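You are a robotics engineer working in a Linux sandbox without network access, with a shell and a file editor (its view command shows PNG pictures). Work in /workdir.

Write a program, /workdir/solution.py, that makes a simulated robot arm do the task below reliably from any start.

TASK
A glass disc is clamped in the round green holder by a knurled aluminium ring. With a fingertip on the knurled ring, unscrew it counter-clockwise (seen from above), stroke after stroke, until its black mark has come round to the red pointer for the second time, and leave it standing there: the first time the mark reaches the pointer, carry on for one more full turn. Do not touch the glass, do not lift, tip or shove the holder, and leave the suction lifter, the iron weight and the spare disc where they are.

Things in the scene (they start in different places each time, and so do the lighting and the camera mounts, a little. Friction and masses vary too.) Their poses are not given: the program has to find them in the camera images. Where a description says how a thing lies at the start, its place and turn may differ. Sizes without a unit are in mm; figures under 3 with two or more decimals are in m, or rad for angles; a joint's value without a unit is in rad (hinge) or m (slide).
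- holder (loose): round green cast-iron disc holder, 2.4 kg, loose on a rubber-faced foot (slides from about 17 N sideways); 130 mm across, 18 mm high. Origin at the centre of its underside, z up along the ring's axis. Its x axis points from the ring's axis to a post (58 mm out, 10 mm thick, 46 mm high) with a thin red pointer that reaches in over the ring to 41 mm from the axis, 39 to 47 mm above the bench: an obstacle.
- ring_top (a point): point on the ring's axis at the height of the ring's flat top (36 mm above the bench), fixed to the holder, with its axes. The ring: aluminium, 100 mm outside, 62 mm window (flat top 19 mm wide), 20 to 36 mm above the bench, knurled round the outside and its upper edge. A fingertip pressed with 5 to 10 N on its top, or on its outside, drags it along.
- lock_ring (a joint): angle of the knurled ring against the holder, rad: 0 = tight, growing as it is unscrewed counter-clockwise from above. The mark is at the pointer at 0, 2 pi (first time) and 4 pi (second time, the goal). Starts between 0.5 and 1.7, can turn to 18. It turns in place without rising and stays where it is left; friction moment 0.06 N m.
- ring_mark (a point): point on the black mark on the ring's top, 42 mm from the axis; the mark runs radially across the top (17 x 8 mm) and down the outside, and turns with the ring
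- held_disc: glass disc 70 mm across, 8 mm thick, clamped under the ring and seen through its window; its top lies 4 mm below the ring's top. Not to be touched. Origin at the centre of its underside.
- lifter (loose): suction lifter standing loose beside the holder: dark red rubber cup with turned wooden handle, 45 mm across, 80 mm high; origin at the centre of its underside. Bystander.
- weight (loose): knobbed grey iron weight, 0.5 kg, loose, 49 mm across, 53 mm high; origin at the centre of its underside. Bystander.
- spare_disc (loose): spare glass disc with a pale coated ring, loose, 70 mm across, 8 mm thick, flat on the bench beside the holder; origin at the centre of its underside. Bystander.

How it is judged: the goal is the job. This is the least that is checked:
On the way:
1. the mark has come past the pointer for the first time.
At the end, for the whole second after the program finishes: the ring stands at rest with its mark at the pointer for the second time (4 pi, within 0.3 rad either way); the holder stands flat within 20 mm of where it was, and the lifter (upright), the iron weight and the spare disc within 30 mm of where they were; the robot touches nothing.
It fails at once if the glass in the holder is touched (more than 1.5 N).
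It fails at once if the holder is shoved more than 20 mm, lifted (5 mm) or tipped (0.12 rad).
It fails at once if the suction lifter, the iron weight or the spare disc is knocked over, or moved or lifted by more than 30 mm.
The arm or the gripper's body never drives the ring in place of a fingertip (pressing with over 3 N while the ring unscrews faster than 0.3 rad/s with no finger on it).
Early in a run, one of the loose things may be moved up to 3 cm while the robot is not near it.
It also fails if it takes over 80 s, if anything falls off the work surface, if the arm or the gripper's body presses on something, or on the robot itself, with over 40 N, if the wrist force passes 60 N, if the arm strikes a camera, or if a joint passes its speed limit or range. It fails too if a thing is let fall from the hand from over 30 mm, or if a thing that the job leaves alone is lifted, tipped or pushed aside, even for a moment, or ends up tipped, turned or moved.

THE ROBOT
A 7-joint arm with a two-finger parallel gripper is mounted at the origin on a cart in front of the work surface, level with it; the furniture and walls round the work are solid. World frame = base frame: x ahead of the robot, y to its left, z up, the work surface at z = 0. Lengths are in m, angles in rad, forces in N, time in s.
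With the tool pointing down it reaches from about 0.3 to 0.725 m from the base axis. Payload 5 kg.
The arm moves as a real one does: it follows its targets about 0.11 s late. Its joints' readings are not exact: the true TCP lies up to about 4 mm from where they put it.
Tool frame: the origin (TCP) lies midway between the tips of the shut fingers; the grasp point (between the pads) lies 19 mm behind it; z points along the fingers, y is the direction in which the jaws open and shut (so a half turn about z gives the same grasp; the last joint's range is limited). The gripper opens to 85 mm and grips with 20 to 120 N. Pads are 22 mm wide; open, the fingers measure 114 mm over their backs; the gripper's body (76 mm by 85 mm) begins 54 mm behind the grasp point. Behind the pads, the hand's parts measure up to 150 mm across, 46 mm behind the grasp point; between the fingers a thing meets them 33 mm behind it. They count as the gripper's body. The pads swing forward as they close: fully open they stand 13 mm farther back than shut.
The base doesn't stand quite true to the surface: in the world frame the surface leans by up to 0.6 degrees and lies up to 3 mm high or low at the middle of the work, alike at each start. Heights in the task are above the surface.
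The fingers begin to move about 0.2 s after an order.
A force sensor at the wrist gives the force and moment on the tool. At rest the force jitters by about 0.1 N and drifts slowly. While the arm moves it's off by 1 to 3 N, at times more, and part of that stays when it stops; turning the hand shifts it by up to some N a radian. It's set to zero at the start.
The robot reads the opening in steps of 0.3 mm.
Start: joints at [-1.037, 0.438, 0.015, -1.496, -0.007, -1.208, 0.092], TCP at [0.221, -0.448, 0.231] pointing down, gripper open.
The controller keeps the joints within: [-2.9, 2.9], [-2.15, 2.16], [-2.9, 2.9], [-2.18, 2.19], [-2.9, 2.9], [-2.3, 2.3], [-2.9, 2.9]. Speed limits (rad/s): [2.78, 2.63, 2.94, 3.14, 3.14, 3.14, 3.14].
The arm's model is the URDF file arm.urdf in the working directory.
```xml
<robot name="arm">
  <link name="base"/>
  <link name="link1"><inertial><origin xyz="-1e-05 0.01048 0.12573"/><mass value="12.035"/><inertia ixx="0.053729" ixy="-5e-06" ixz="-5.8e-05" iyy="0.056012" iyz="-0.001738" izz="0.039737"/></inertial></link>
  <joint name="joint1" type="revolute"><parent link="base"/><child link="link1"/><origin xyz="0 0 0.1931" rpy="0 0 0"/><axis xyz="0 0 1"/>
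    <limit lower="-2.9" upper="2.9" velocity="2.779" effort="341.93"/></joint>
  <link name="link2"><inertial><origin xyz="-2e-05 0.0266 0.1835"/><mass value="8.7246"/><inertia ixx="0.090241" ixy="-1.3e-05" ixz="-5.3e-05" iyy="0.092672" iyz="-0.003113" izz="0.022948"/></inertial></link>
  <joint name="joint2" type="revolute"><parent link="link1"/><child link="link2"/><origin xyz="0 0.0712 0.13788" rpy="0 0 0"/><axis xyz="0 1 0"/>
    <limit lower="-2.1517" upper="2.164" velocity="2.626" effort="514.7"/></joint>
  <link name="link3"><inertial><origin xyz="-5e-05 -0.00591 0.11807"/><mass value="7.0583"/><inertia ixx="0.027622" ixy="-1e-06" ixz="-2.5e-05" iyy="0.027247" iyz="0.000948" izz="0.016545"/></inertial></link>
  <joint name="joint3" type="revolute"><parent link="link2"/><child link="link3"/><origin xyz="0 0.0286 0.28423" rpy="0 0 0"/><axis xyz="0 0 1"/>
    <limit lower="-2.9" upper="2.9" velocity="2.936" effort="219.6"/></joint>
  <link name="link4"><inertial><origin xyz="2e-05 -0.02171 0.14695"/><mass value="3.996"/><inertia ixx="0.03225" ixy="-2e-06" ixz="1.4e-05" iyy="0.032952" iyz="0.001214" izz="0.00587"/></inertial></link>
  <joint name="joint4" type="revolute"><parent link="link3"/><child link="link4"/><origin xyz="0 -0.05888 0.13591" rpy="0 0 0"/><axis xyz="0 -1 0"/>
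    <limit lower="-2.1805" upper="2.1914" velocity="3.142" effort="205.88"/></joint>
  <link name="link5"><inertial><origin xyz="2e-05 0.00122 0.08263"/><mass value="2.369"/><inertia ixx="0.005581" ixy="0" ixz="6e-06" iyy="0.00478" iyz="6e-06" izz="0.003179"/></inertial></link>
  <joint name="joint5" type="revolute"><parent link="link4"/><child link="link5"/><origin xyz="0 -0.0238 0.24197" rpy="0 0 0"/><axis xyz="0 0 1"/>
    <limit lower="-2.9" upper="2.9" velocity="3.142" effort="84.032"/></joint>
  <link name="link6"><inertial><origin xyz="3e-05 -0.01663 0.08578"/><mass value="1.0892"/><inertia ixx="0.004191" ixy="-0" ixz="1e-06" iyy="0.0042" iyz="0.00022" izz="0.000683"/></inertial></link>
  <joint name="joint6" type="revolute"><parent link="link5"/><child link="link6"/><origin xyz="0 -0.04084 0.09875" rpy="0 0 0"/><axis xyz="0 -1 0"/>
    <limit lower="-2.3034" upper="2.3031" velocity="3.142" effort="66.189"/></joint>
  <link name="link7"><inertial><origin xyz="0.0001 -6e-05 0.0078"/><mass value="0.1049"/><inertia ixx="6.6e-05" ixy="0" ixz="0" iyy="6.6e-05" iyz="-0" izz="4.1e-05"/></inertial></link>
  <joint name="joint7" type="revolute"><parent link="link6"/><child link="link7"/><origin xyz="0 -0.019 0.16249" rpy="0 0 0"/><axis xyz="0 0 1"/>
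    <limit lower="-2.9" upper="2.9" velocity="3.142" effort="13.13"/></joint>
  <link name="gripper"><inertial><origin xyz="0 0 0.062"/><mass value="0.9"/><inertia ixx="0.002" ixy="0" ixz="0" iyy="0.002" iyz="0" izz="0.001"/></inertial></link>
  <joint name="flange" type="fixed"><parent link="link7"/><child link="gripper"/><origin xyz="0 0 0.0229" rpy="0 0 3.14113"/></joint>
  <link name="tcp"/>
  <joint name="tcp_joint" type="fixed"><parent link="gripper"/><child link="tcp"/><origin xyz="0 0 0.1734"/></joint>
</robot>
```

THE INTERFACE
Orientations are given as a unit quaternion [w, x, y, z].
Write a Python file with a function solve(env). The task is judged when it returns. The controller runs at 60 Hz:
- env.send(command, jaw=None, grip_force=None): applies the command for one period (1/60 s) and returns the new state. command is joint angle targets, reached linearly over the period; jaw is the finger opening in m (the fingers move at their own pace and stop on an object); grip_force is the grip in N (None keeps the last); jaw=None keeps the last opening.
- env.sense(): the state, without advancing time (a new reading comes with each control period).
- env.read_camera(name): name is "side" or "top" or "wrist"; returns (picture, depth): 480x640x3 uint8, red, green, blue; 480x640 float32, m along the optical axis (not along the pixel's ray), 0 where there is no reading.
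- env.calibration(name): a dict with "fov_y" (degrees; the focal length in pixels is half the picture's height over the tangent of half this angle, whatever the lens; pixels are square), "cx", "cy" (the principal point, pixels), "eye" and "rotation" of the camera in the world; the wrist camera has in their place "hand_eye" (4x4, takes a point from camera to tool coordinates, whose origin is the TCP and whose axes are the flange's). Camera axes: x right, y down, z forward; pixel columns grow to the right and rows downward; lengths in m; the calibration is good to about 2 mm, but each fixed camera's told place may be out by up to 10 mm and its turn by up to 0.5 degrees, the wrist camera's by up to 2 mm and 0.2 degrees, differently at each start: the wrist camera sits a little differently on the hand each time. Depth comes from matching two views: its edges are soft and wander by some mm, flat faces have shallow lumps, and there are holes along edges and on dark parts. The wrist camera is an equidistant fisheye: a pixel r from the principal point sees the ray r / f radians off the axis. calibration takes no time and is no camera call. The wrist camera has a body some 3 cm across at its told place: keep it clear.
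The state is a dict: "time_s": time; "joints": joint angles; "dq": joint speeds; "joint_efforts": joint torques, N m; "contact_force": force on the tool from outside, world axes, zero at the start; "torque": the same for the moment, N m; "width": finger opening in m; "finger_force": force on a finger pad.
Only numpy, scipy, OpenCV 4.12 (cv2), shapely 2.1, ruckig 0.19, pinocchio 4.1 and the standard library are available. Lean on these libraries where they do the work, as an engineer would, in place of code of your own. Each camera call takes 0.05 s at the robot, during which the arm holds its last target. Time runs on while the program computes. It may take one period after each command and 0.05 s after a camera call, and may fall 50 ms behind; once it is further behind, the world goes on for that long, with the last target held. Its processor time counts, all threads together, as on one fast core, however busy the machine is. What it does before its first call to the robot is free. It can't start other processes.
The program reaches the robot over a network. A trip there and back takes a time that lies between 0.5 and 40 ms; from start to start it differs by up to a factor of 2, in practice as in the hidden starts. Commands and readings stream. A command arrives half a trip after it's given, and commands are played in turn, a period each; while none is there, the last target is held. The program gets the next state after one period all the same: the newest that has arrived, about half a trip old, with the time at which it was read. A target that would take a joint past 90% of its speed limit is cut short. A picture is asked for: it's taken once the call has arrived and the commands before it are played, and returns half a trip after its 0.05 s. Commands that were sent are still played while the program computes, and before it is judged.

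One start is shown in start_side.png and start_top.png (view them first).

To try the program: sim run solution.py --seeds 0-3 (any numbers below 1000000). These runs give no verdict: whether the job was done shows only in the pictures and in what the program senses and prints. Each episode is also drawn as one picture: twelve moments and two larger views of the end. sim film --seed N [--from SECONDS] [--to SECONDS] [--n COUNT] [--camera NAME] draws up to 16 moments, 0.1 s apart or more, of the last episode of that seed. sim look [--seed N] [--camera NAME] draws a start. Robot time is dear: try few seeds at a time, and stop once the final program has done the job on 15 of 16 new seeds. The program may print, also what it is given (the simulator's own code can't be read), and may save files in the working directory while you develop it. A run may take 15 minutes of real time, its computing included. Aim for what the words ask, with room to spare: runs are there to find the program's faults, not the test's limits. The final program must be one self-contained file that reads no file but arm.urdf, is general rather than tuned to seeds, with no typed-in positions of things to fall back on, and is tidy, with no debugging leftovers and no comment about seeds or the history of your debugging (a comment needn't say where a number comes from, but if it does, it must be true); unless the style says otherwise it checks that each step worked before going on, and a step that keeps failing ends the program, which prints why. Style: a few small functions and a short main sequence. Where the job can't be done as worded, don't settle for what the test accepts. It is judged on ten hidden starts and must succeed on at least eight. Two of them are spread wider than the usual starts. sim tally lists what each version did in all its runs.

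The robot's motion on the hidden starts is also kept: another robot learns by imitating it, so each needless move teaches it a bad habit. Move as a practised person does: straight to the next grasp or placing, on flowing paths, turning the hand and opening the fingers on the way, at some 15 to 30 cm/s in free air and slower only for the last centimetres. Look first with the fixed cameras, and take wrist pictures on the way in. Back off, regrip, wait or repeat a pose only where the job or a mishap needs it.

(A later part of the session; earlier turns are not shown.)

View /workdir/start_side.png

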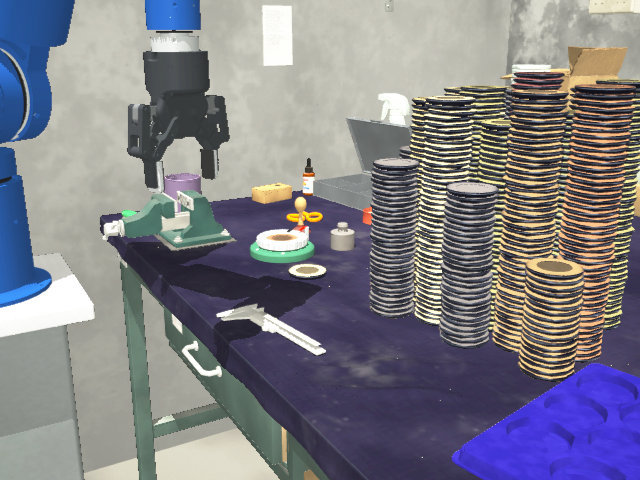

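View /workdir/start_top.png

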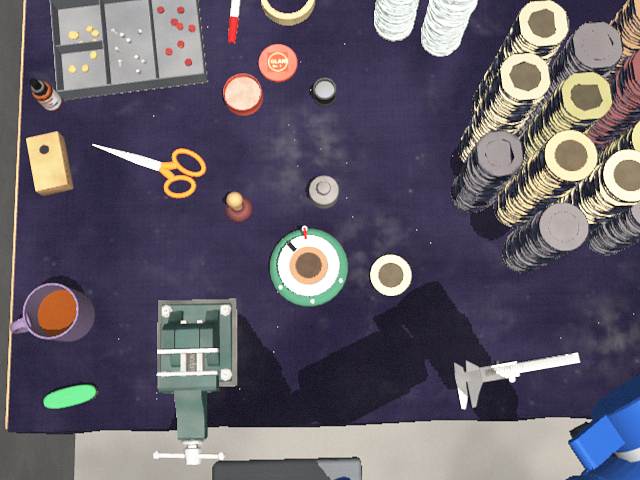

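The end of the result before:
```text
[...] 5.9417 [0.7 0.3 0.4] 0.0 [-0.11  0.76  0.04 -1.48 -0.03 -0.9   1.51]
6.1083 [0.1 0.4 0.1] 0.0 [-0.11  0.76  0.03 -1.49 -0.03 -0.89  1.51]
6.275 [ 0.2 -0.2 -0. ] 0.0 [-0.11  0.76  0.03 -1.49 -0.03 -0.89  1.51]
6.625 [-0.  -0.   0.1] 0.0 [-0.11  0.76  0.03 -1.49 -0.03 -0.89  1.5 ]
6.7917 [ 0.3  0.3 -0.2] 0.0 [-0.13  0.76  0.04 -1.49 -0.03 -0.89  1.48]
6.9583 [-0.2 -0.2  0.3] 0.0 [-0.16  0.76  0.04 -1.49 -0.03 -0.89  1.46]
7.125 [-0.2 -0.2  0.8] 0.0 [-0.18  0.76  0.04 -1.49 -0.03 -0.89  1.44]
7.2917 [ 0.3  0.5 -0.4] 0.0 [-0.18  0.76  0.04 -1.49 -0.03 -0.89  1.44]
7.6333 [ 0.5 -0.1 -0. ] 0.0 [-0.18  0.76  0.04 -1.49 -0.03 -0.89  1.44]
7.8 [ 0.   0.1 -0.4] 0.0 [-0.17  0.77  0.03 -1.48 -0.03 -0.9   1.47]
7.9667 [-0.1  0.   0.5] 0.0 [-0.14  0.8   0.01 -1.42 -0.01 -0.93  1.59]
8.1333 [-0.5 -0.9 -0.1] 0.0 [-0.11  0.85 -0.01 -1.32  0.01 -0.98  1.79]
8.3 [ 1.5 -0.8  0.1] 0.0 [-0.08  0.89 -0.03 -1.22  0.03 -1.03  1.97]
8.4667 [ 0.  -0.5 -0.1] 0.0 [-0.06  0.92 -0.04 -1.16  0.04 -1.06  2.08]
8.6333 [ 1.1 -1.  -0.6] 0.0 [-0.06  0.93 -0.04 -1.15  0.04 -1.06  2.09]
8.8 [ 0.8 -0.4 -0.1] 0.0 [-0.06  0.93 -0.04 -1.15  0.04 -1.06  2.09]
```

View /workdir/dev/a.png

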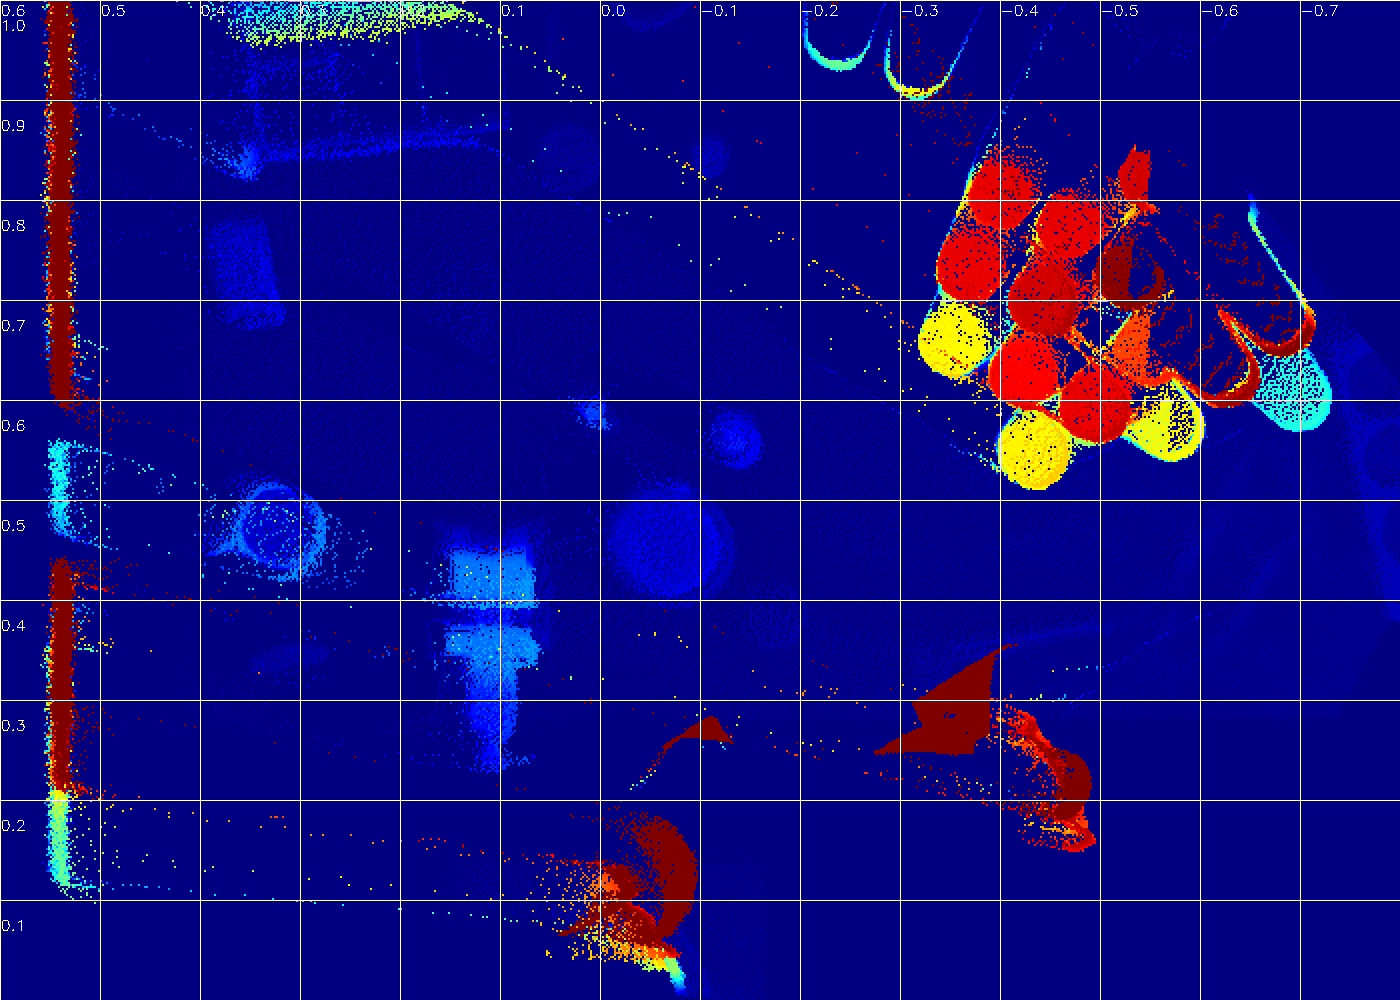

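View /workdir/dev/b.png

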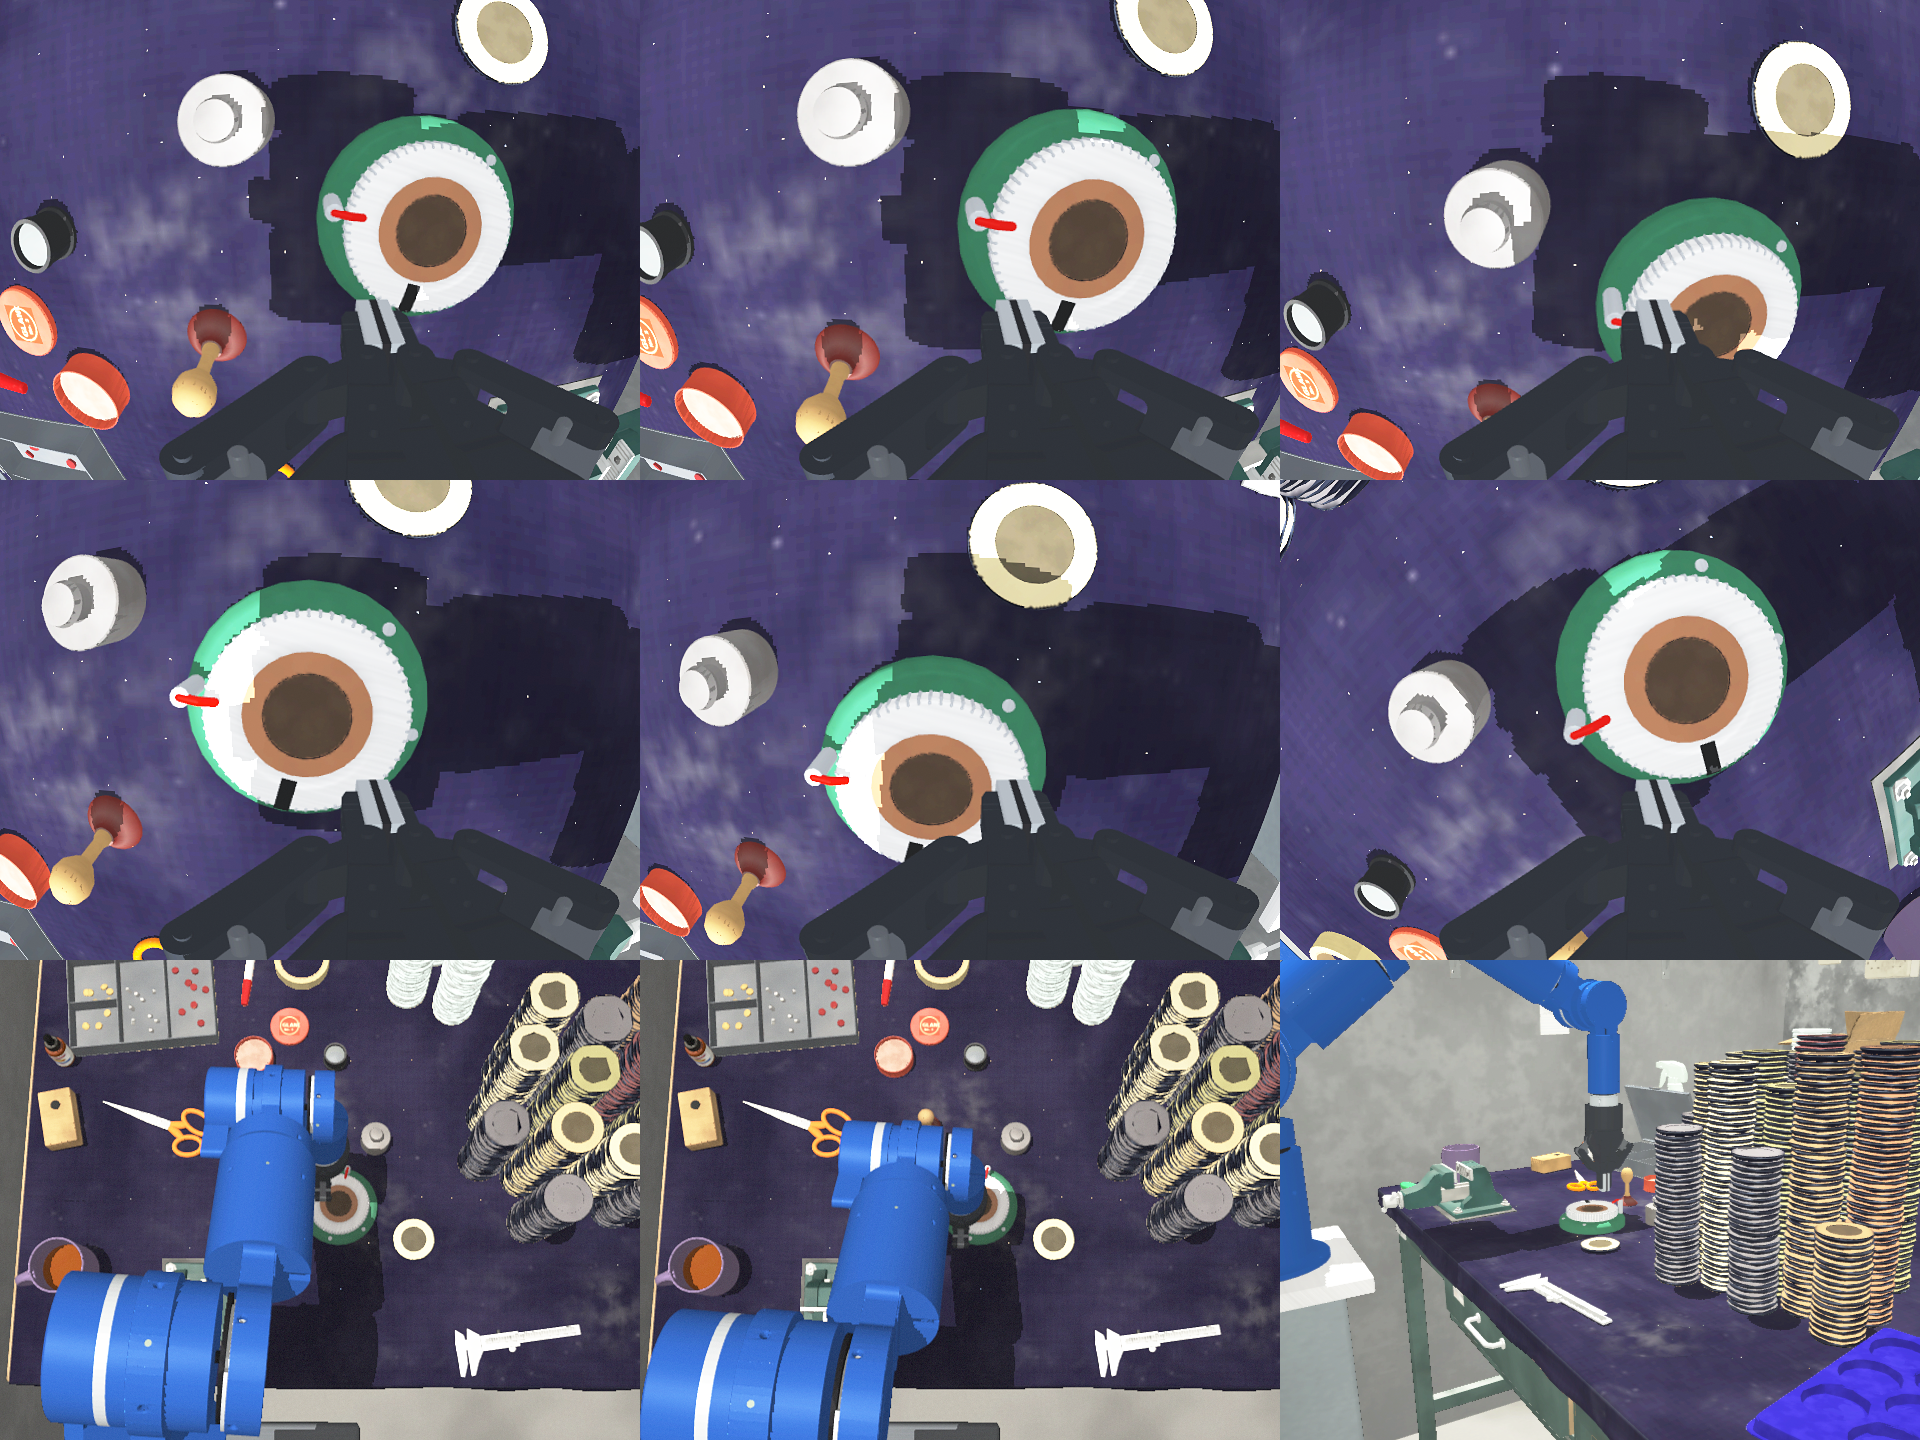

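```bash
cd /workdir; cat > solution.py <<'E'
"""Unscrew the knurled ring with the shut fingertips until its mark meets the pointer a second time.

The fingertips press on the ring's flat top and circle with it, hopping over the pointer between
strokes. The wrist camera reads the mark at every touch-down and at the end.
"""
from collections import namedtuple

import cv2
import numpy as np
import pinocchio as pin
from scipy.ndimage import gaussian_filter1d, uniform_filter1d
from scipy.optimize import least_squares
from scipy.spatial.transform import Rotation

DT = 1 / 60
TURN = 2 * np.pi
UP = np.array([0.0, 0.0, 1.0])

RING_HEIGHT = 0.036
WINDOW_RADIUS = 0.031

# centre: middle of the ring's top; pointer: its bearing in the world; mark: its angle past the
# pointer within one turn, None if it is hidden.
Holder = namedtuple("Holder", "centre pointer mark")


class Failure(Exception):
    """A step did not work."""


def wrap(angle):
    return (angle + np.pi) % TURN - np.pi


def radial(bearing):
    return np.stack([np.cos(bearing), np.sin(bearing), np.zeros_like(bearing)], axis=-1)


# ---------------------------------------------------------------- seeing

class View:
    """One picture, looked up by points of the world."""

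    def __init__(self, picture, depth, calibration, tool=None):
        self.picture, self.depth, self.fisheye = picture, depth, tool is not None
        self.focal = picture.shape[0] / 2 / np.tan(np.radians(calibration["fov_y"]) / 2)
        self.principal = np.array([calibration["cx"], calibration["cy"]])
        if self.fisheye:
            pose = tool.homogeneous @ calibration["hand_eye"]
            self.axes, self.eye = pose[:3, :3], pose[:3, 3]
        else:
            self.axes = Rotation.from_quat(np.roll(calibration["rotation"], -1)).as_matrix()
            self.eye = np.asarray(calibration["eye"])

    def _look_up(self, image, points, interpolation):
        local = (points - self.eye) @ self.axes
        slope = local[..., :2] / local[..., 2:]
        if self.fisheye:
            length = np.linalg.norm(slope, axis=-1, keepdims=True) + 1e-9
            slope = slope * np.arctan(length) / length
        pixels = (self.principal + self.focal * slope).astype(np.float32)
        return cv2.remap(image, pixels, None, interpolation).astype(np.float32)

    def colours(self, points):
        """Red, green and blue seen at a grid of points."""
        return np.moveaxis(self._look_up(self.picture, points, cv2.INTER_LINEAR), -1, 0) + 1

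    def heights(self, points):
        """Heights of what the camera sees in line with a grid of points, without the holes."""
        depth = self._look_up(self.depth, points, cv2.INTER_NEAREST)
        rays = points - self.eye
        return (self.eye[2] + rays[..., 2] * depth / (rays @ self.axes[:, 2]))[depth > 0]


BEARINGS = np.radians(np.arange(360))


def polar_grid(centre, radii):
    """Level grid round the centre: a row for each bearing, a column for each radius."""
    return centre + radial(BEARINGS)[:, None] * radii[:, None]


def is_red(r, g, b):
    return (r > 1.7 * g) & (r > 1.7 * b) & (r > 90)


def search_ring(view, around, reach, cell=0.002):
    """Rough centre of the bright ring with a green rim round it and a darker middle."""
    offsets = np.arange(-reach - 0.07, reach + 0.07, cell)
    grid = around + np.stack(np.meshgrid(offsets, offsets, [0.0]), axis=-1)[:, :, 0]
    r, g, b = view.colours(grid)
    green = (g > 1.25 * r) & (g > 1.05 * b) & (g > 40)
    pale = (np.minimum(r, b) > 0.8 * np.maximum(r, g)) & (g > 110)
    span = np.arange(-35, 36) * cell
    radius = np.hypot(*np.meshgrid(span, span))

    def share(mask, inner, outer):
        band = ((radius >= inner) & (radius < outer)).astype(np.float32)
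        return cv2.filter2D(mask.astype(np.float32), -1, band / band.sum())

    score = np.sqrt(share(green, 0.051, 0.066).clip(0)) * (share(pale, 0.032, 0.049) - share(pale, 0, 0.030))
    best = np.unravel_index(score.argmax(), score.shape)
    if score[best] < 0.15:
        raise Failure("the holder is not in the picture")
    return grid[best]


def fit_ring(view, centre):
    """Centre of the ring's top: height from depth, place from the edge of its window."""
    heights = view.heights(polar_grid(centre, np.linspace(0.036, 0.045, 4)))
    heights = heights[abs(heights - centre[2]) < 0.02]
    if heights.size < 100:
        raise Failure("no depth on the ring")
    centre = np.r_[centre[:2], np.median(heights)]
    radii = np.arange(0.024, 0.039, 0.0003)
    grid = polar_grid(centre - 0.002 * UP, radii)[::3]  # half way down to the glass
    r, _, b = view.colours(grid)
    step = gaussian_filter1d(b / r, 2, axis=1, order=1)  # warm-tinted glass to neutral metal
    edge = grid[np.arange(len(grid)), step.argmax(axis=1), :2]
    fit = least_squares(lambda c: np.linalg.norm(edge - c, axis=1) - WINDOW_RADIUS, centre[:2],
                        loss="cauchy", f_scale=0.001, x_scale=0.001)
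    if np.mean(abs(fit.fun) < 0.002) < 0.4:
        raise Failure("the ring's window is not clear in the picture")
    return np.r_[fit.x, centre[2]]


def find_pointer(view, centre):
    red = is_red(*view.colours(polar_grid(centre + 0.006 * UP, np.linspace(0.042, 0.052, 11)))).sum(axis=1)
    peak = BEARINGS[uniform_filter1d(red.astype(float), 7, mode="wrap").argmax()]
    offsets = wrap(BEARINGS - peak)
    weights = red * (abs(offsets) < 0.2)
    if weights.sum() < 8:
        raise Failure("the pointer is not in the picture")
    return wrap(peak + np.average(offsets, weights=weights))


def find_mark(view, centre, fingers=None):
    """Bearing of the dark bar with bright metal on both sides, not looked for at the fingers."""
    r, g, b = view.colours(polar_grid(centre, np.linspace(0.034, 0.046, 13)))
    metal = ~is_red(r, g, b)
    level = (uniform_filter1d((np.log(r) * metal).sum(axis=1), 7, mode="wrap")
             / uniform_filter1d(metal.sum(axis=1) + 1e-6, 7, mode="wrap"))
    contrast = np.minimum(np.roll(level, 11), np.roll(level, -11)) - level
    if fingers is not None:
        contrast[np.linalg.norm((centre + 0.04 * radial(BEARINGS) - fingers)[:, :2], axis=1) < 0.018] = 0
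    peak = contrast.argmax()
    if contrast[peak] < 0.3:
        return None
    offsets = wrap(BEARINGS - BEARINGS[peak])
    weights = (contrast - contrast[peak] / 2).clip(0) * (abs(offsets) < 0.25)
    return BEARINGS[peak] + np.average(offsets, weights=weights)


def read_holder(view, around, reach, fingers=None):
    centre = fit_ring(view, fit_ring(view, search_ring(view, around, reach)))
    pointer, mark = find_pointer(view, centre), find_mark(view, centre, fingers)
    return Holder(centre, pointer, None if mark is None else (mark - pointer) % TURN)
E
cat > dev/t.py <<'E'
import sys;sys.path.insert(0,'.')
from solution import *
import pickle,glob,time
M=pin.buildModelFromUrdf('arm.urdf');Dt=M.createData();F=M.getFrameId('tcp')
def fk(q):
    pin.framesForwardKinematics(M,Dt,q);return Dt.oMf[F].copy()
for f in sorted(glob.glob('dev/g_*')):
    d=pickle.load(open(f,'rb'));t=time.time()
    print(read_holder(View(*d['top'][0],d['top'][1]),np.array([.5,0,.036]),.35),time.time()-t)
C,c,o,log=pickle.load(open(sorted(glob.glob('dev/h_*'))[-1],'rb'))
for w,s,_,_ in o:
    t=time.time();T=fk(s['joints'])
    try:print(read_holder(View(*w,c,T),C,.05,T.translation),time.time()-t)
    except Failure as e:print(e)
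E
python3 dev/t.py
```

```text
Holder(centre=array([ 0.60647353, -0.07636354,  0.04216891]), pointer=np.float64(-0.2994826330126621), mark=np.float64(1.6577351132008684)) 0.045519351959228516
Holder(centre=array([ 0.50737263, -0.17414593,  0.040567  ]), pointer=np.float64(0.22890664420387186), mark=np.float64(0.836393298380308)) 0.03709053993225098
Holder(centre=array([ 0.58547442, -0.11715776,  0.03735646]), pointer=np.float64(-0.2591999612536249), mark=np.float64(1.5332630689979179)) 0.03586602210998535
Holder(centre=array([ 0.53393443, -0.05219684,  0.03311175]), pointer=np.float64(0.08693715519367995), mark=np.float64(0.6589632494879876)) 0.03660082817077637
Holder(centre=array([ 0.4585674 , -0.06639595,  0.02379915]), pointer=np.float64(-0.31638734525514245), mark=np.float64(0.9599573346515776)) 0.03561592102050781
Holder(centre=array([ 0.58285898, -0.07682852,  0.0283134 ]), pointer=np.float64(0.0052053679445447365), mark=np.float64(1.659336661632381)) 0.03703188896179199
Holder(centre=array([ 0.58164225, -0.11949329,  0.04159041]), pointer=np.float64(-0.2192015213097953), mark=np.float64(1.5372289818749085)) 0.00981760025024414
Holder(centre=array([ 0.58151744, -0.1201181 ,  0.04155092]), pointer=np.float64(-0.21700260366462842), mark=np.float64(1.5415514616420611)) 0.00836634635925293
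the pointer is not in the picture
Holder(centre=array([ 0.5803887 , -0.11896075,  0.04158458]), pointer=np.float64(-0.21801824724064645), mark=np.float64(1.5216130272328035)) 0.009029865264892578
Holder(centre=array([ 0.57991975, -0.11964607,  0.04167028]), pointer=np.float64(-0.19460421159736896), mark=np.float64(2.735776687289707)) 0.008717536926269531
Holder(centre=array([ 0.58097731, -0.11927426,  0.04118975]), pointer=np.float64(-0.2165924989770005), mark=np.float64(1.5248502650720064)) 0.008696317672729492
```

```bash
cd /workdir; cat > dev/tail.py <<'E'

import pickle,time
M=pin.buildModelFromUrdf('arm.urdf');Dt=M.createData();F=M.getFrameId('tcp')
def fk(q):
    pin.framesForwardKinematics(M,Dt,q);return Dt.oMf[F].copy()
def ik(q,p,yaw):
    Rd=pin.rpy.rpyToMatrix(np.pi,0,yaw)
    for _ in range(2):
        T=fk(q);e=np.r_[p-T.translation,pin.log3(Rd@T.rotation.T)]
        J=pin.computeFrameJacobian(M,Dt,q,F,pin.LOCAL_WORLD_ALIGNED)
        q=q+np.linalg.pinv(J)@e
    return q
def solve(env):
    h=read_holder(View(*env.read_camera('top'),env.calibration('top')),np.array([.5,0,.036]),.35);print(h)
    S=dict(q=env.sense()['joints']);T=fk(S['q']);S['P']=T.translation.copy();S['Y']=np.arctan2(T.rotation[1,0],T.rotation[0,0])
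    log=[];pics=[]
    def send(p,tag,y=None):
        S['P']=p;S['Y']=S['Y'] if y is None else y
        S['q']=ik(S['q'],p,S['Y']);st=env.send(S['q'],jaw=0);log.append((tag,st['time_s'],p,fk(st['joints']).translation.copy(),st['contact_force']));return st['contact_force'][2]
    def go(G,t,yaw=None):
        P,Y=S['P'],S['Y'];yaw=Y if yaw is None else yaw;n=int(t*60)
        for i in range(1,n+10):
            s=min(i/n,1);s=s**3*(10-15*s+6*s*s);send(P+(G-P)*s,'go',Y+(yaw-Y)*s)
    def look():
        w=env.read_camera('wrist');T=fk(env.sense()['joints']);pics.append((w,T.homogeneous))
        try:
            r=read_holder(View(*w,env.calibration('wrist'),T),h.centre,.05,T.translation);print(r);return r
        except Failure as e:print(e)
    go(np.r_[h.centre[:2],.075]+.043*radial(h.pointer+.65),2.5,h.pointer-1.8)
    h=look()
    go(h.centre+.043*radial(h.pointer+.65)+.006*UP,.6)
    f0=np.mean([l[4][2] for l in log[-5:]])
    for i in range(300):
        if send(S['P']-UP*.005*DT,'down')-f0>5:break
    for i in range(30):send(S['P'],'hold')
    look()
    z=S['P'][2];f=7+f0
    for i in range(1,211):
        s=i/210;s=s*s*(3-2*s);z+=np.clip(f-f0-7,-6,6)*.0002*DT
        f=send(np.r_[h.centre[:2],z]+.043*radial(h.pointer+.65+4.98*s),'turn')
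    go(S['P']+.025*UP,.4);go(h.centre+.043*radial(h.pointer+.65)+.025*UP,.5);look()
    pickle.dump((log,pics,env.calibration('wrist')),open('/workdir/dev/c.pkl','wb'))
E
cat solution.py dev/tail.py > dev/contact.py; sim run dev/contact.py --seeds 0; python3 -c "
import pickle,cv2,numpy as np
np.set_printoptions(suppress=True)
log,pics,c=pickle.load(open('dev/c.pkl','rb'))
for l in log[195::4]:print(l[0],l[1],(l[2]*1000).round(2),((l[3]-l[2])*1000).round(2),l[4].round(1))
cv2.imwrite('dev/b.png',np.vstack([np.hstack([p[0][0][:,:,::-1] for p in pics]),np.hstack([cv2.applyColorMap((p[0][1]*900).clip(0,255).astype('u1'),2) for p in pics])]))
"
```

View /workdir/dev/b.png

```text
seed 0: stopped at 6.32 s: the force at the wrist passed 60 N (6.32 s, 0.05 s of it while the program computed)
  peaks (forces smoothed over 0.04 s; joint_speed as a share of its limit): {'wrist_N': 61.25, 'joint_speed': 0.46}
  printed:
    Holder(centre=array([ 0.58547442, -0.11715776,  0.03735646]), pointer=np.float64(-0.2591999612536249), mark=np.float64(1.5332630689979179))
    Holder(centre=array([ 0.58145333, -0.11942967,  0.04165941]), pointer=np.float64(-0.21087010798685668), mark=np.float64(1.5292463667010978))
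    Holder(centre=array([ 0.5812858 , -0.11942815,  0.04143709]), pointer=np.float64(-0.20371711924917335), mark=np.float64(1.5144540473883579))
seed 0 drawn, picture: /workdir/pics/film_8_0.png
1 run
Traceback (most recent call last):
  File "<string>", line 4, in <module>
    log,pics,c=pickle.load(open('dev/c.pkl','rb'))
                           ~~~~^^^^^^^^^^^^^^^^^^
FileNotFoundError: [Errno 2] No such file or directory: 'dev/c.pkl'
```

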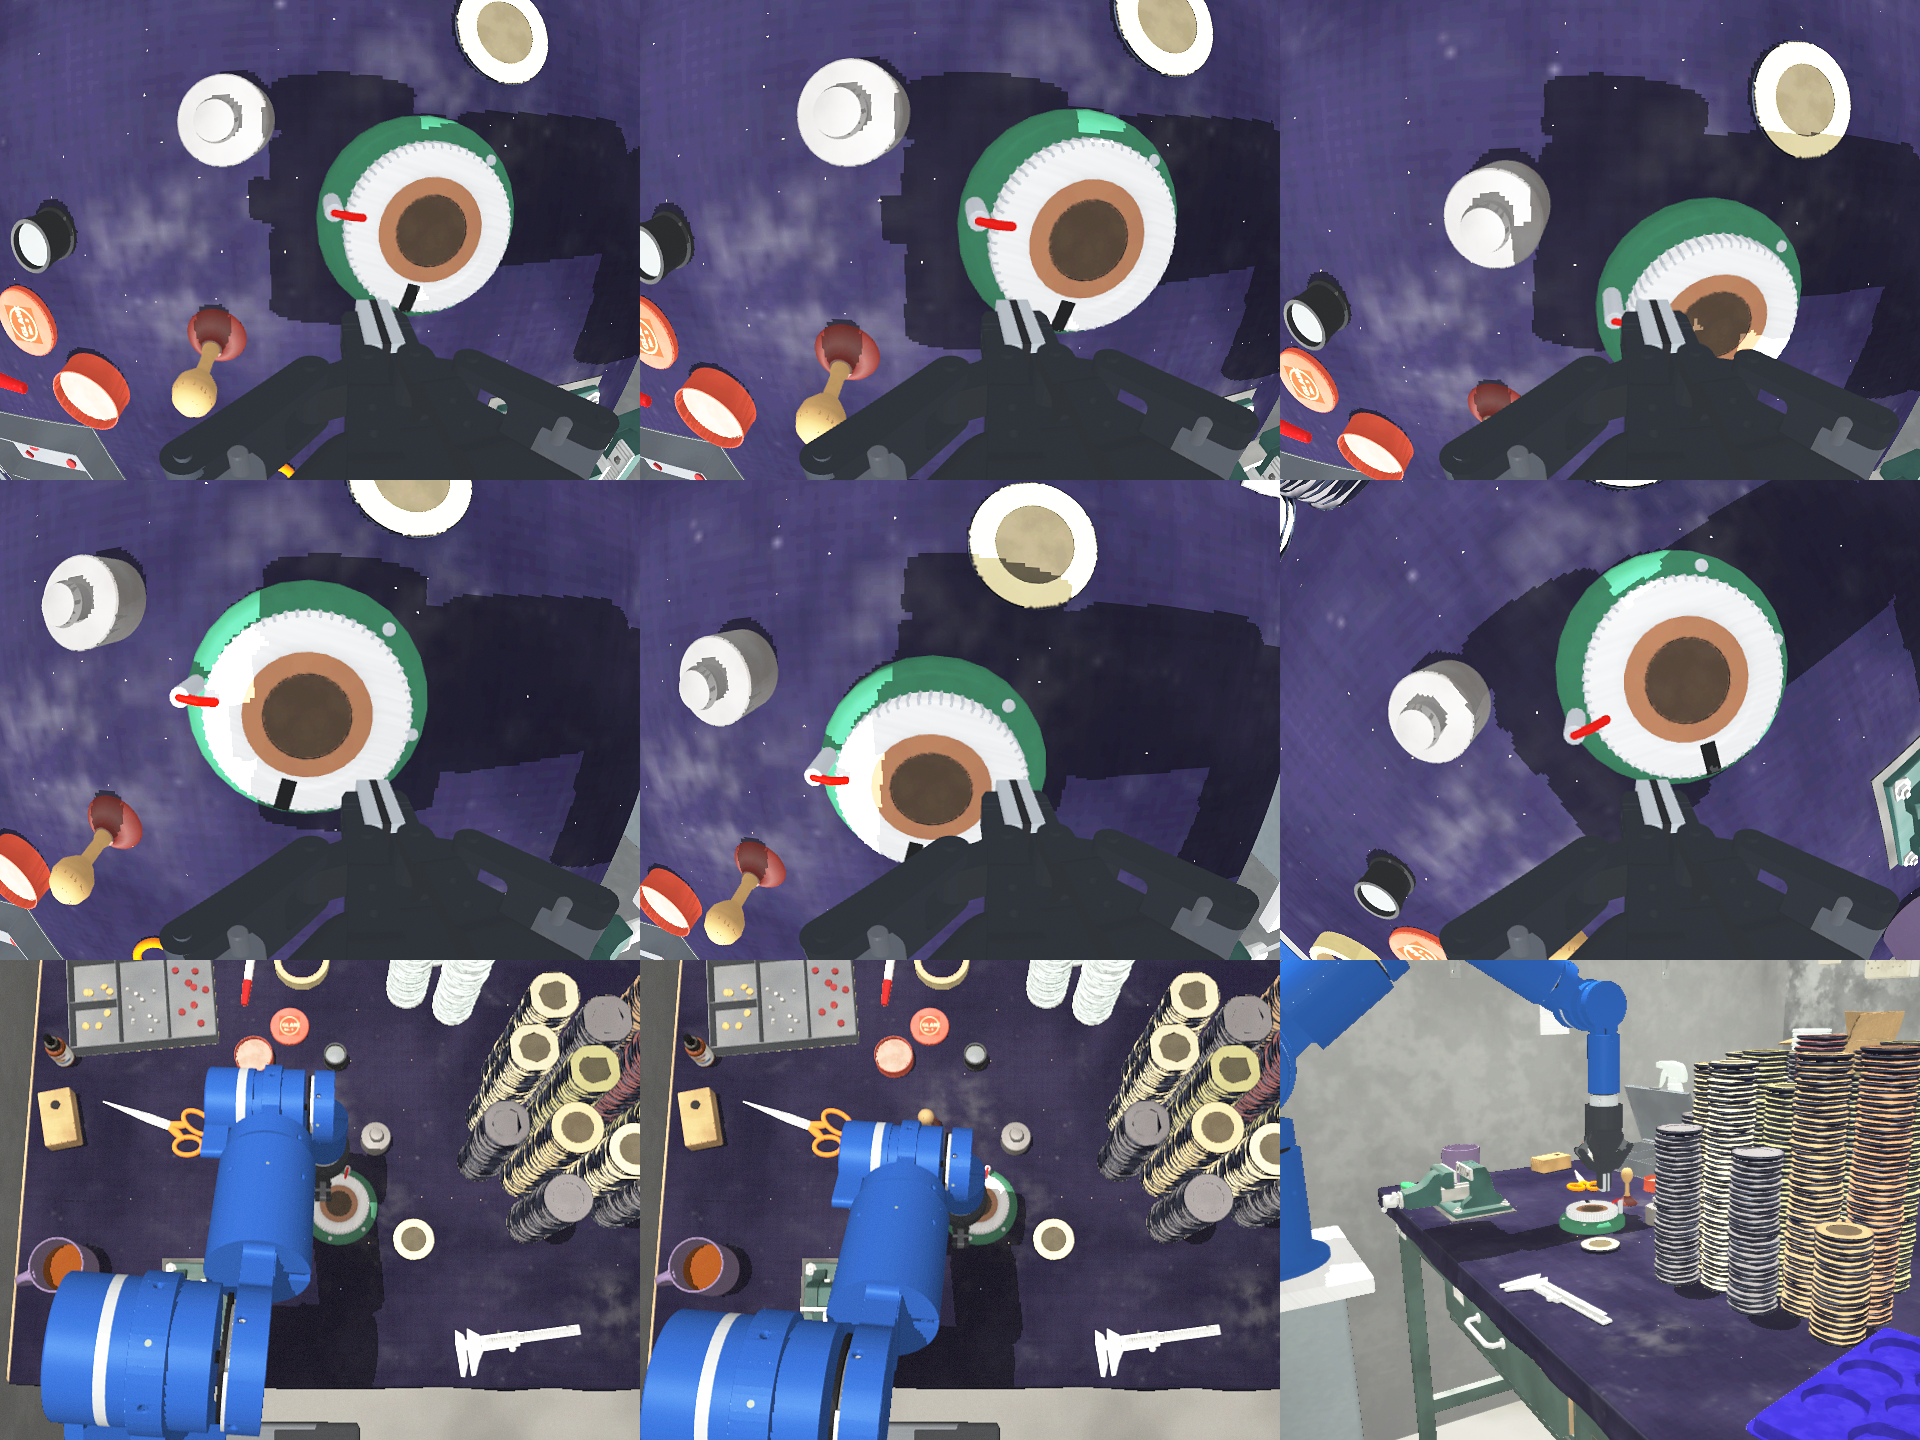

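```bash
cd /workdir; python3 - <<'E'
s=open('dev/tail.py').read()
s=s.replace("        f=send(np.r_[h.centre[:2],z]+.043*radial(h.pointer+.65+4.98*s),'turn')","        f=send(np.r_[h.centre[:2],z]+.043*radial(h.pointer+.65+4.98*s),'turn')\n        if f>35:break")
s=s.replace("    look()\n    z=","    look()\n    for i in range(90):send(S['P']+UP*.001*DT,'up')\n    for i in range(300):\n        if send(S['P']-UP*.001*DT,'down')-f0>5:break\n    for i in range(20):send(S['P'],'hold')\n    z=")
s=s.replace("range(1,211)","range(1,421)").replace("i/210","i/420")
open('dev/tail.py','w').write(s)
E
cat solution.py dev/tail.py > dev/contact.py; sim run dev/contact.py --seeds 0; python3 -c "
import pickle,cv2,numpy as np
np.set_printoptions(suppress=True)
log,pics,c=pickle.load(open('dev/c.pkl','rb'))
for l in log[195::4]:print(l[0],l[1],(l[2]*1000).round(2),((l[3]-l[2])*1000).round(2),l[4].round(1))
cv2.imwrite('dev/b.png',np.vstack([np.hstack([p[0][0][:,:,::-1] for p in pics]),np.hstack([cv2.applyColorMap((p[0][1]*900).clip(0,255).astype('u1'),2) for p in pics])]))
"
```

View /workdir/dev/b.png

```text
seed 0: ran (10.82 s)
  peaks (forces smoothed over 0.04 s; joint_speed as a share of its limit): {'wrist_N': 46.29, 'joint_speed': 0.46}
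  printed:
    Holder(centre=array([ 0.58547442, -0.11715776,  0.03735646]), pointer=np.float64(-0.2591999612536249), mark=np.float64(1.5332630689979179))
    Holder(centre=array([ 0.58145762, -0.11941872,  0.04161238]), pointer=np.float64(-0.21087010798685668), mark=np.float64(1.5295802467362687))
    Holder(centre=array([ 0.58130234, -0.11943037,  0.0414286 ]), pointer=np.float64(-0.20371711924917335), mark=np.float64(1.5149022486408164))
    Holder(centre=array([ 0.5809913 , -0.11932937,  0.040716  ]), pointer=np.float64(-0.21189387949993588), mark=np.float64(1.5536350893200697))
seed 0 drawn, picture: /workdir/pics/film_9_0.png
1 run
go 3.3917 [ 620.38 -101.14   47.61] [-0.62  2.36 -0.93] [ 0.1 -0.4 -0.3]
go 3.4583 [ 620.38 -101.14   47.61] [-0.27  2.7  -1.64] [ 0.3 -0.1  0.1]
go 3.525 [ 620.38 -101.14   47.61] [ 0.02  2.48 -1.58] [ 0.7 -0.1 -0.2]
down 3.5917 [ 620.38 -101.14   47.28] [-0.05  1.61 -1.08] [ 0.3 -0.  -0.1]
down 3.6583 [ 620.38 -101.14   46.95] [-0.07  0.74 -0.58] [ 0.3 -0.6 -0.4]
down 3.725 [ 620.38 -101.14   46.61] [ 0.07  0.29 -0.16] [ 0.1 -0.5 -0.2]
down 3.7917 [ 620.38 -101.14   46.28] [0.3  0.23 0.18] [ 0.5 -0.4 -0. ]
down 3.8583 [ 620.38 -101.14   45.95] [0.37 0.27 0.4 ] [ 0.6 -0.4  0. ]
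down 3.925 [ 620.38 -101.14   45.61] [0.06 0.33 0.44] [ 0.3 -0.2 -0.3]
down 3.9917 [ 620.38 -101.14   45.28] [-0.01  0.36  0.6 ] [ 0.4  0.  -0. ]
down 4.0583 [ 620.38 -101.14   44.95] [0.19 0.36 0.91] [ 0.5 -0.2  0.2]
down 4.125 [ 620.38 -101.14   44.61] [0.42 0.34 1.24] [ 0.4 -0.4 -0. ]
down 4.1917 [ 620.38 -101.14   44.28] [0.65 0.34 1.57] [ 0.4 -0.4 -0.1]
down 4.2583 [ 620.38 -101.14   43.95] [0.88 0.33 1.9 ] [ 0.8 -0.5  0. ]
down 4.325 [ 620.38 -101.14   43.61] [1.05 0.31 2.1 ] [ 0.4 -0.3 -0.2]
down 4.3917 [ 620.38 -101.14   43.28] [0.95 0.31 1.77] [ 0.4 -0.2 -0. ]
down 4.4583 [ 620.38 -101.14   42.95] [0.31 0.38 1.02] [ 0.8 -0.2 -0.3]
down 4.525 [ 620.38 -101.14   42.61] [-0.18  0.41  0.43] [ 0.6 -0.  -0.1]
down 4.5917 [ 620.38 -101.14   42.28] [-0.22  0.42  0.23] [ 0.7 -0.3 -0.2]
down 4.6583 [ 620.38 -101.14   41.95] [-0.23  0.03  0.32] [ 0.5 -0.5  0. ]
down 4.725 [ 620.38 -101.14   41.61] [-0.22 -0.46  0.54] [ 0.6 -0.3  0.1]
down 4.7917 [ 620.38 -101.14   41.28] [-0.11 -0.59  0.7 ] [ 0.4 -0.4 -0.1]
down 4.8583 [ 620.38 -101.14   40.95] [-0.   -0.6   0.78] [ 0.5 -0.4 -0.2]
down 4.925 [ 620.38 -101.14   40.61] [ 0.09 -0.61  0.83] [ 0.5 -0.3 -0. ]
down 4.9917 [ 620.38 -101.14   40.28] [ 0.17 -0.63  0.85] [ 0.7 -0.5  0. ]
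down 5.0583 [ 620.38 -101.14   39.95] [ 0.17 -0.63  0.83] [ 0.6 -0.5 -0.1]
down 5.125 [ 620.38 -101.14   39.61] [-0.23 -0.58  0.6 ] [-0.2 -0.4 -0.3]
down 5.1917 [ 620.38 -101.14   39.28] [-0.45 -0.57  0.48] [ 0.2 -0.7 -0. ]
down 5.2583 [ 620.38 -101.14   38.95] [-0.39 -0.58  0.51] [ 0.5 -0.6  0.2]
hold 5.325 [ 620.38 -101.14   38.7 ] [-0.33 -0.6   0.56] [-0.3  0.4  8. ]
hold 5.3917 [ 620.38 -101.14   38.7 ] [-0.3  -0.61  0.52] [-1.4  0.5 11.6]
hold 5.4583 [ 620.38 -101.14   38.7 ] [-0.29 -0.61  0.52] [-1.6  0.2 11.6]
hold 5.525 [ 620.38 -101.14   38.7 ] [-0.29 -0.62  0.51] [-1.7  0.2 11.6]
hold 5.5917 [ 620.38 -101.14   38.7 ] [-0.29 -0.61  0.52] [-1.9  0.4 11.6]
hold 5.6583 [ 620.38 -101.14   38.7 ] [-0.29 -0.62  0.52] [-1.5  0.4 11.6]
hold 5.725 [ 620.38 -101.14   38.7 ] [-0.29 -0.62  0.52] [-1.7  0.3 11.8]
hold 5.7917 [ 620.38 -101.14   38.7 ] [-0.29 -0.62  0.52] [-1.6  0.2 11.9]
up 5.925 [ 620.38 -101.14   38.75] [-0.29 -0.62  0.47] [-1.6  0.4 11.7]
up 5.9917 [ 620.38 -101.14   38.81] [-0.29 -0.62  0.4 ] [-1.6  0.6 11.5]
up 6.0583 [ 620.38 -101.14   38.88] [-0.29 -0.62  0.33] [-1.6  0.3 11.7]
up 6.125 [ 620.38 -101.14   38.95] [-0.29 -0.61  0.26] [-1.7  0.3 11.7]
up 6.1917 [ 620.38 -101.14   39.01] [-0.29 -0.61  0.2 ] [-1.7  0.3 11.4]
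up 6.2583 [ 620.38 -101.14   39.08] [-0.29 -0.62  0.14] [-1.7  0.4 11.7]
up 6.325 [ 620.38 -101.14   39.15] [-0.29 -0.61  0.07] [-1.7  0.1 11.7]
up 6.3917 [ 620.38 -101.14   39.21] [-0.29 -0.61 -0.  ] [-1.7  0.2 11.7]
up 6.4583 [ 620.38 -101.14   39.28] [-0.29 -0.61 -0.07] [-1.7  0.3 11.6]
up 6.525 [ 620.38 -101.14   39.35] [-0.29 -0.62 -0.13] [-1.7  0.4 11.5]
up 6.5917 [ 620.38 -101.14   39.41] [-0.29 -0.62 -0.2 ] [-1.6  0.5 11.6]
up 6.6583 [ 620.38 -101.14   39.48] [-0.29 -0.62 -0.26] [-1.7  0.4 11.7]
up 6.725 [ 620.38 -101.14   39.55] [-0.29 -0.62 -0.33] [-1.5  0.3 11.8]
up 6.7917 [ 620.38 -101.14   39.61] [-0.29 -0.61 -0.4 ] [-1.6  0.4 11.7]
up 6.8583 [ 620.38 -101.14   39.68] [-0.29 -0.62 -0.46] [-1.9  0.3 11.6]
up 6.925 [ 620.38 -101.14   39.75] [-0.29 -0.62 -0.54] [-1.7  0.5 11.5]
up 6.9917 [ 620.38 -101.14   39.81] [-0.29 -0.62 -0.6 ] [-1.5  0.4 11.7]
up 7.0583 [ 620.38 -101.14   39.88] [-0.28 -0.62 -0.66] [-1.6  0.4 11.6]
up 7.125 [ 620.38 -101.14   39.95] [-0.29 -0.62 -0.73] [-1.7  0.2 11.7]
up 7.1917 [ 620.38 -101.14   40.01] [-0.29 -0.62 -0.8 ] [-1.6  0.3 11.8]
up 7.2583 [ 620.38 -101.14   40.08] [-0.29 -0.62 -0.86] [-1.8  0.3 11.7]
up 7.325 [ 620.38 -101.14   40.15] [-0.29 -0.62 -0.93] [-1.5  0.4 11.8]
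down 7.3917 [ 620.38 -101.14   40.18] [-0.29 -0.61 -0.97] [-1.7  0.3 11.8]
hold 7.4583 [ 620.38 -101.14   40.18] [-0.29 -0.62 -0.97] [-1.8  0.4 11.8]
hold 7.525 [ 620.38 -101.14   40.18] [-0.29 -0.62 -0.96] [-1.7  0.3 11.6]
hold 7.5917 [ 620.38 -101.14   40.18] [-0.29 -0.62 -0.97] [-1.6  0.3 11.7]
hold 7.6583 [ 620.38 -101.14   40.18] [-0.29 -0.62 -0.96] [-1.6  0.5 11.7]
hold 7.725 [ 620.38 -101.14   40.18] [-0.29 -0.62 -0.97] [-1.8  0.2 11.7]
turn 7.7917 [ 620.35 -101.08   40.23] [-0.27 -0.67 -1.02] [-1.6  0.4 11.5]
turn 7.8583 [ 620.28 -100.93   40.29] [-0.2  -0.82 -1.08] [-1.7  0.3 11.6]
turn 7.925 [ 620.16 -100.67   40.35] [-0.07 -1.08 -1.14] [-1.7  0.4 11.8]
turn 7.9917 [ 619.98 -100.32   40.41] [ 0.11 -1.44 -1.2 ] [-1.6  0.3 11.6]
turn 8.0583 [619.76 -99.87  40.48] [ 0.33 -1.88 -1.26] [-1.6  0.3 11.5]
turn 8.125 [619.48 -99.33  40.55] [ 0.51 -2.38 -1.39] [ 3.4 -0.9 16.9]
turn 8.1917 [619.14 -98.71  40.63] [ 0.67 -2.55 -1.57] [ 3.1 -1.9 24.5]
turn 8.2583 [618.74 -98.    40.71] [ 0.94 -2.71 -1.8 ] [-0.5 -5.8 36.7]
go 8.325 [618.74 -98.    41.6 ] [ 0.82 -2.5  -2.82] [ 0.8 -5.4 47.7]
go 8.3917 [618.74 -98.    45.96] [ 0.77 -2.52 -7.12] [ 2.8 -4.  43.1]
go 8.4583 [618.74 -98.    53.21] [  0.82  -2.14 -13.85] [-0.8 -2.1  1.8]
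go 8.525 [618.74 -98.    60.46] [ -0.18  -1.2  -18.89] [ 0.8  0.5 -1.2]
go 8.5917 [618.74 -98.    64.82] [ -3.65  -0.75 -17.98] [ 0.2 -0.4 -1.2]
go 8.6583 [618.74 -98.    65.71] [ -4.63  -0.5  -11.53] [ 0.  -1.9 -1. ]
go 8.725 [618.74 -98.    65.71] [-2.48 -0.49 -4.52] [ 1.4 -0.3  1.3]
go 8.7917 [618.74 -98.    65.71] [-0.27 -0.47 -0.47] [ 1.4 -0.3  0.7]
go 8.8583 [618.76 -98.03  65.72] [ 0.16 -0.33  0.37] [ 0.4 -0.3 -0.5]
go 8.925 [618.88 -98.27  65.79] [-0.25 -0.02  0.33] [ 0.3 -0.3  0.2]
go 8.9917 [619.17 -98.82  65.95] [-0.78  0.57  0.2 ] [ 0.2 -0.5  0. ]
go 9.0583 [619.56 -99.57  66.16] [-0.75  1.28  0.47] [-0.1 -0.6 -0.1]
go 9.125 [ 619.95 -100.32   66.38] [-0.25  1.96  1.09] [ 0.5 -0.4  0.4]
go 9.1917 [ 620.24 -100.86   66.53] [0.37 2.43 1.79] [ 0.6 -0.8  0.1]
go 9.2583 [ 620.36 -101.11   66.6 ] [0.94 2.63 2.42] [ 0.5 -0.4  0.2]
go 9.325 [ 620.38 -101.14   66.61] [1.25 2.16 2.84] [0.8 0.1 0.1]
go 9.3917 [ 620.38 -101.14   66.61] [1.18 0.9  3.04] [ 0.2 -0.3  0.2]
go 9.4583 [ 620.38 -101.14   66.61] [0.86 0.06 2.67] [ 0.4 -0.7  0.3]
```

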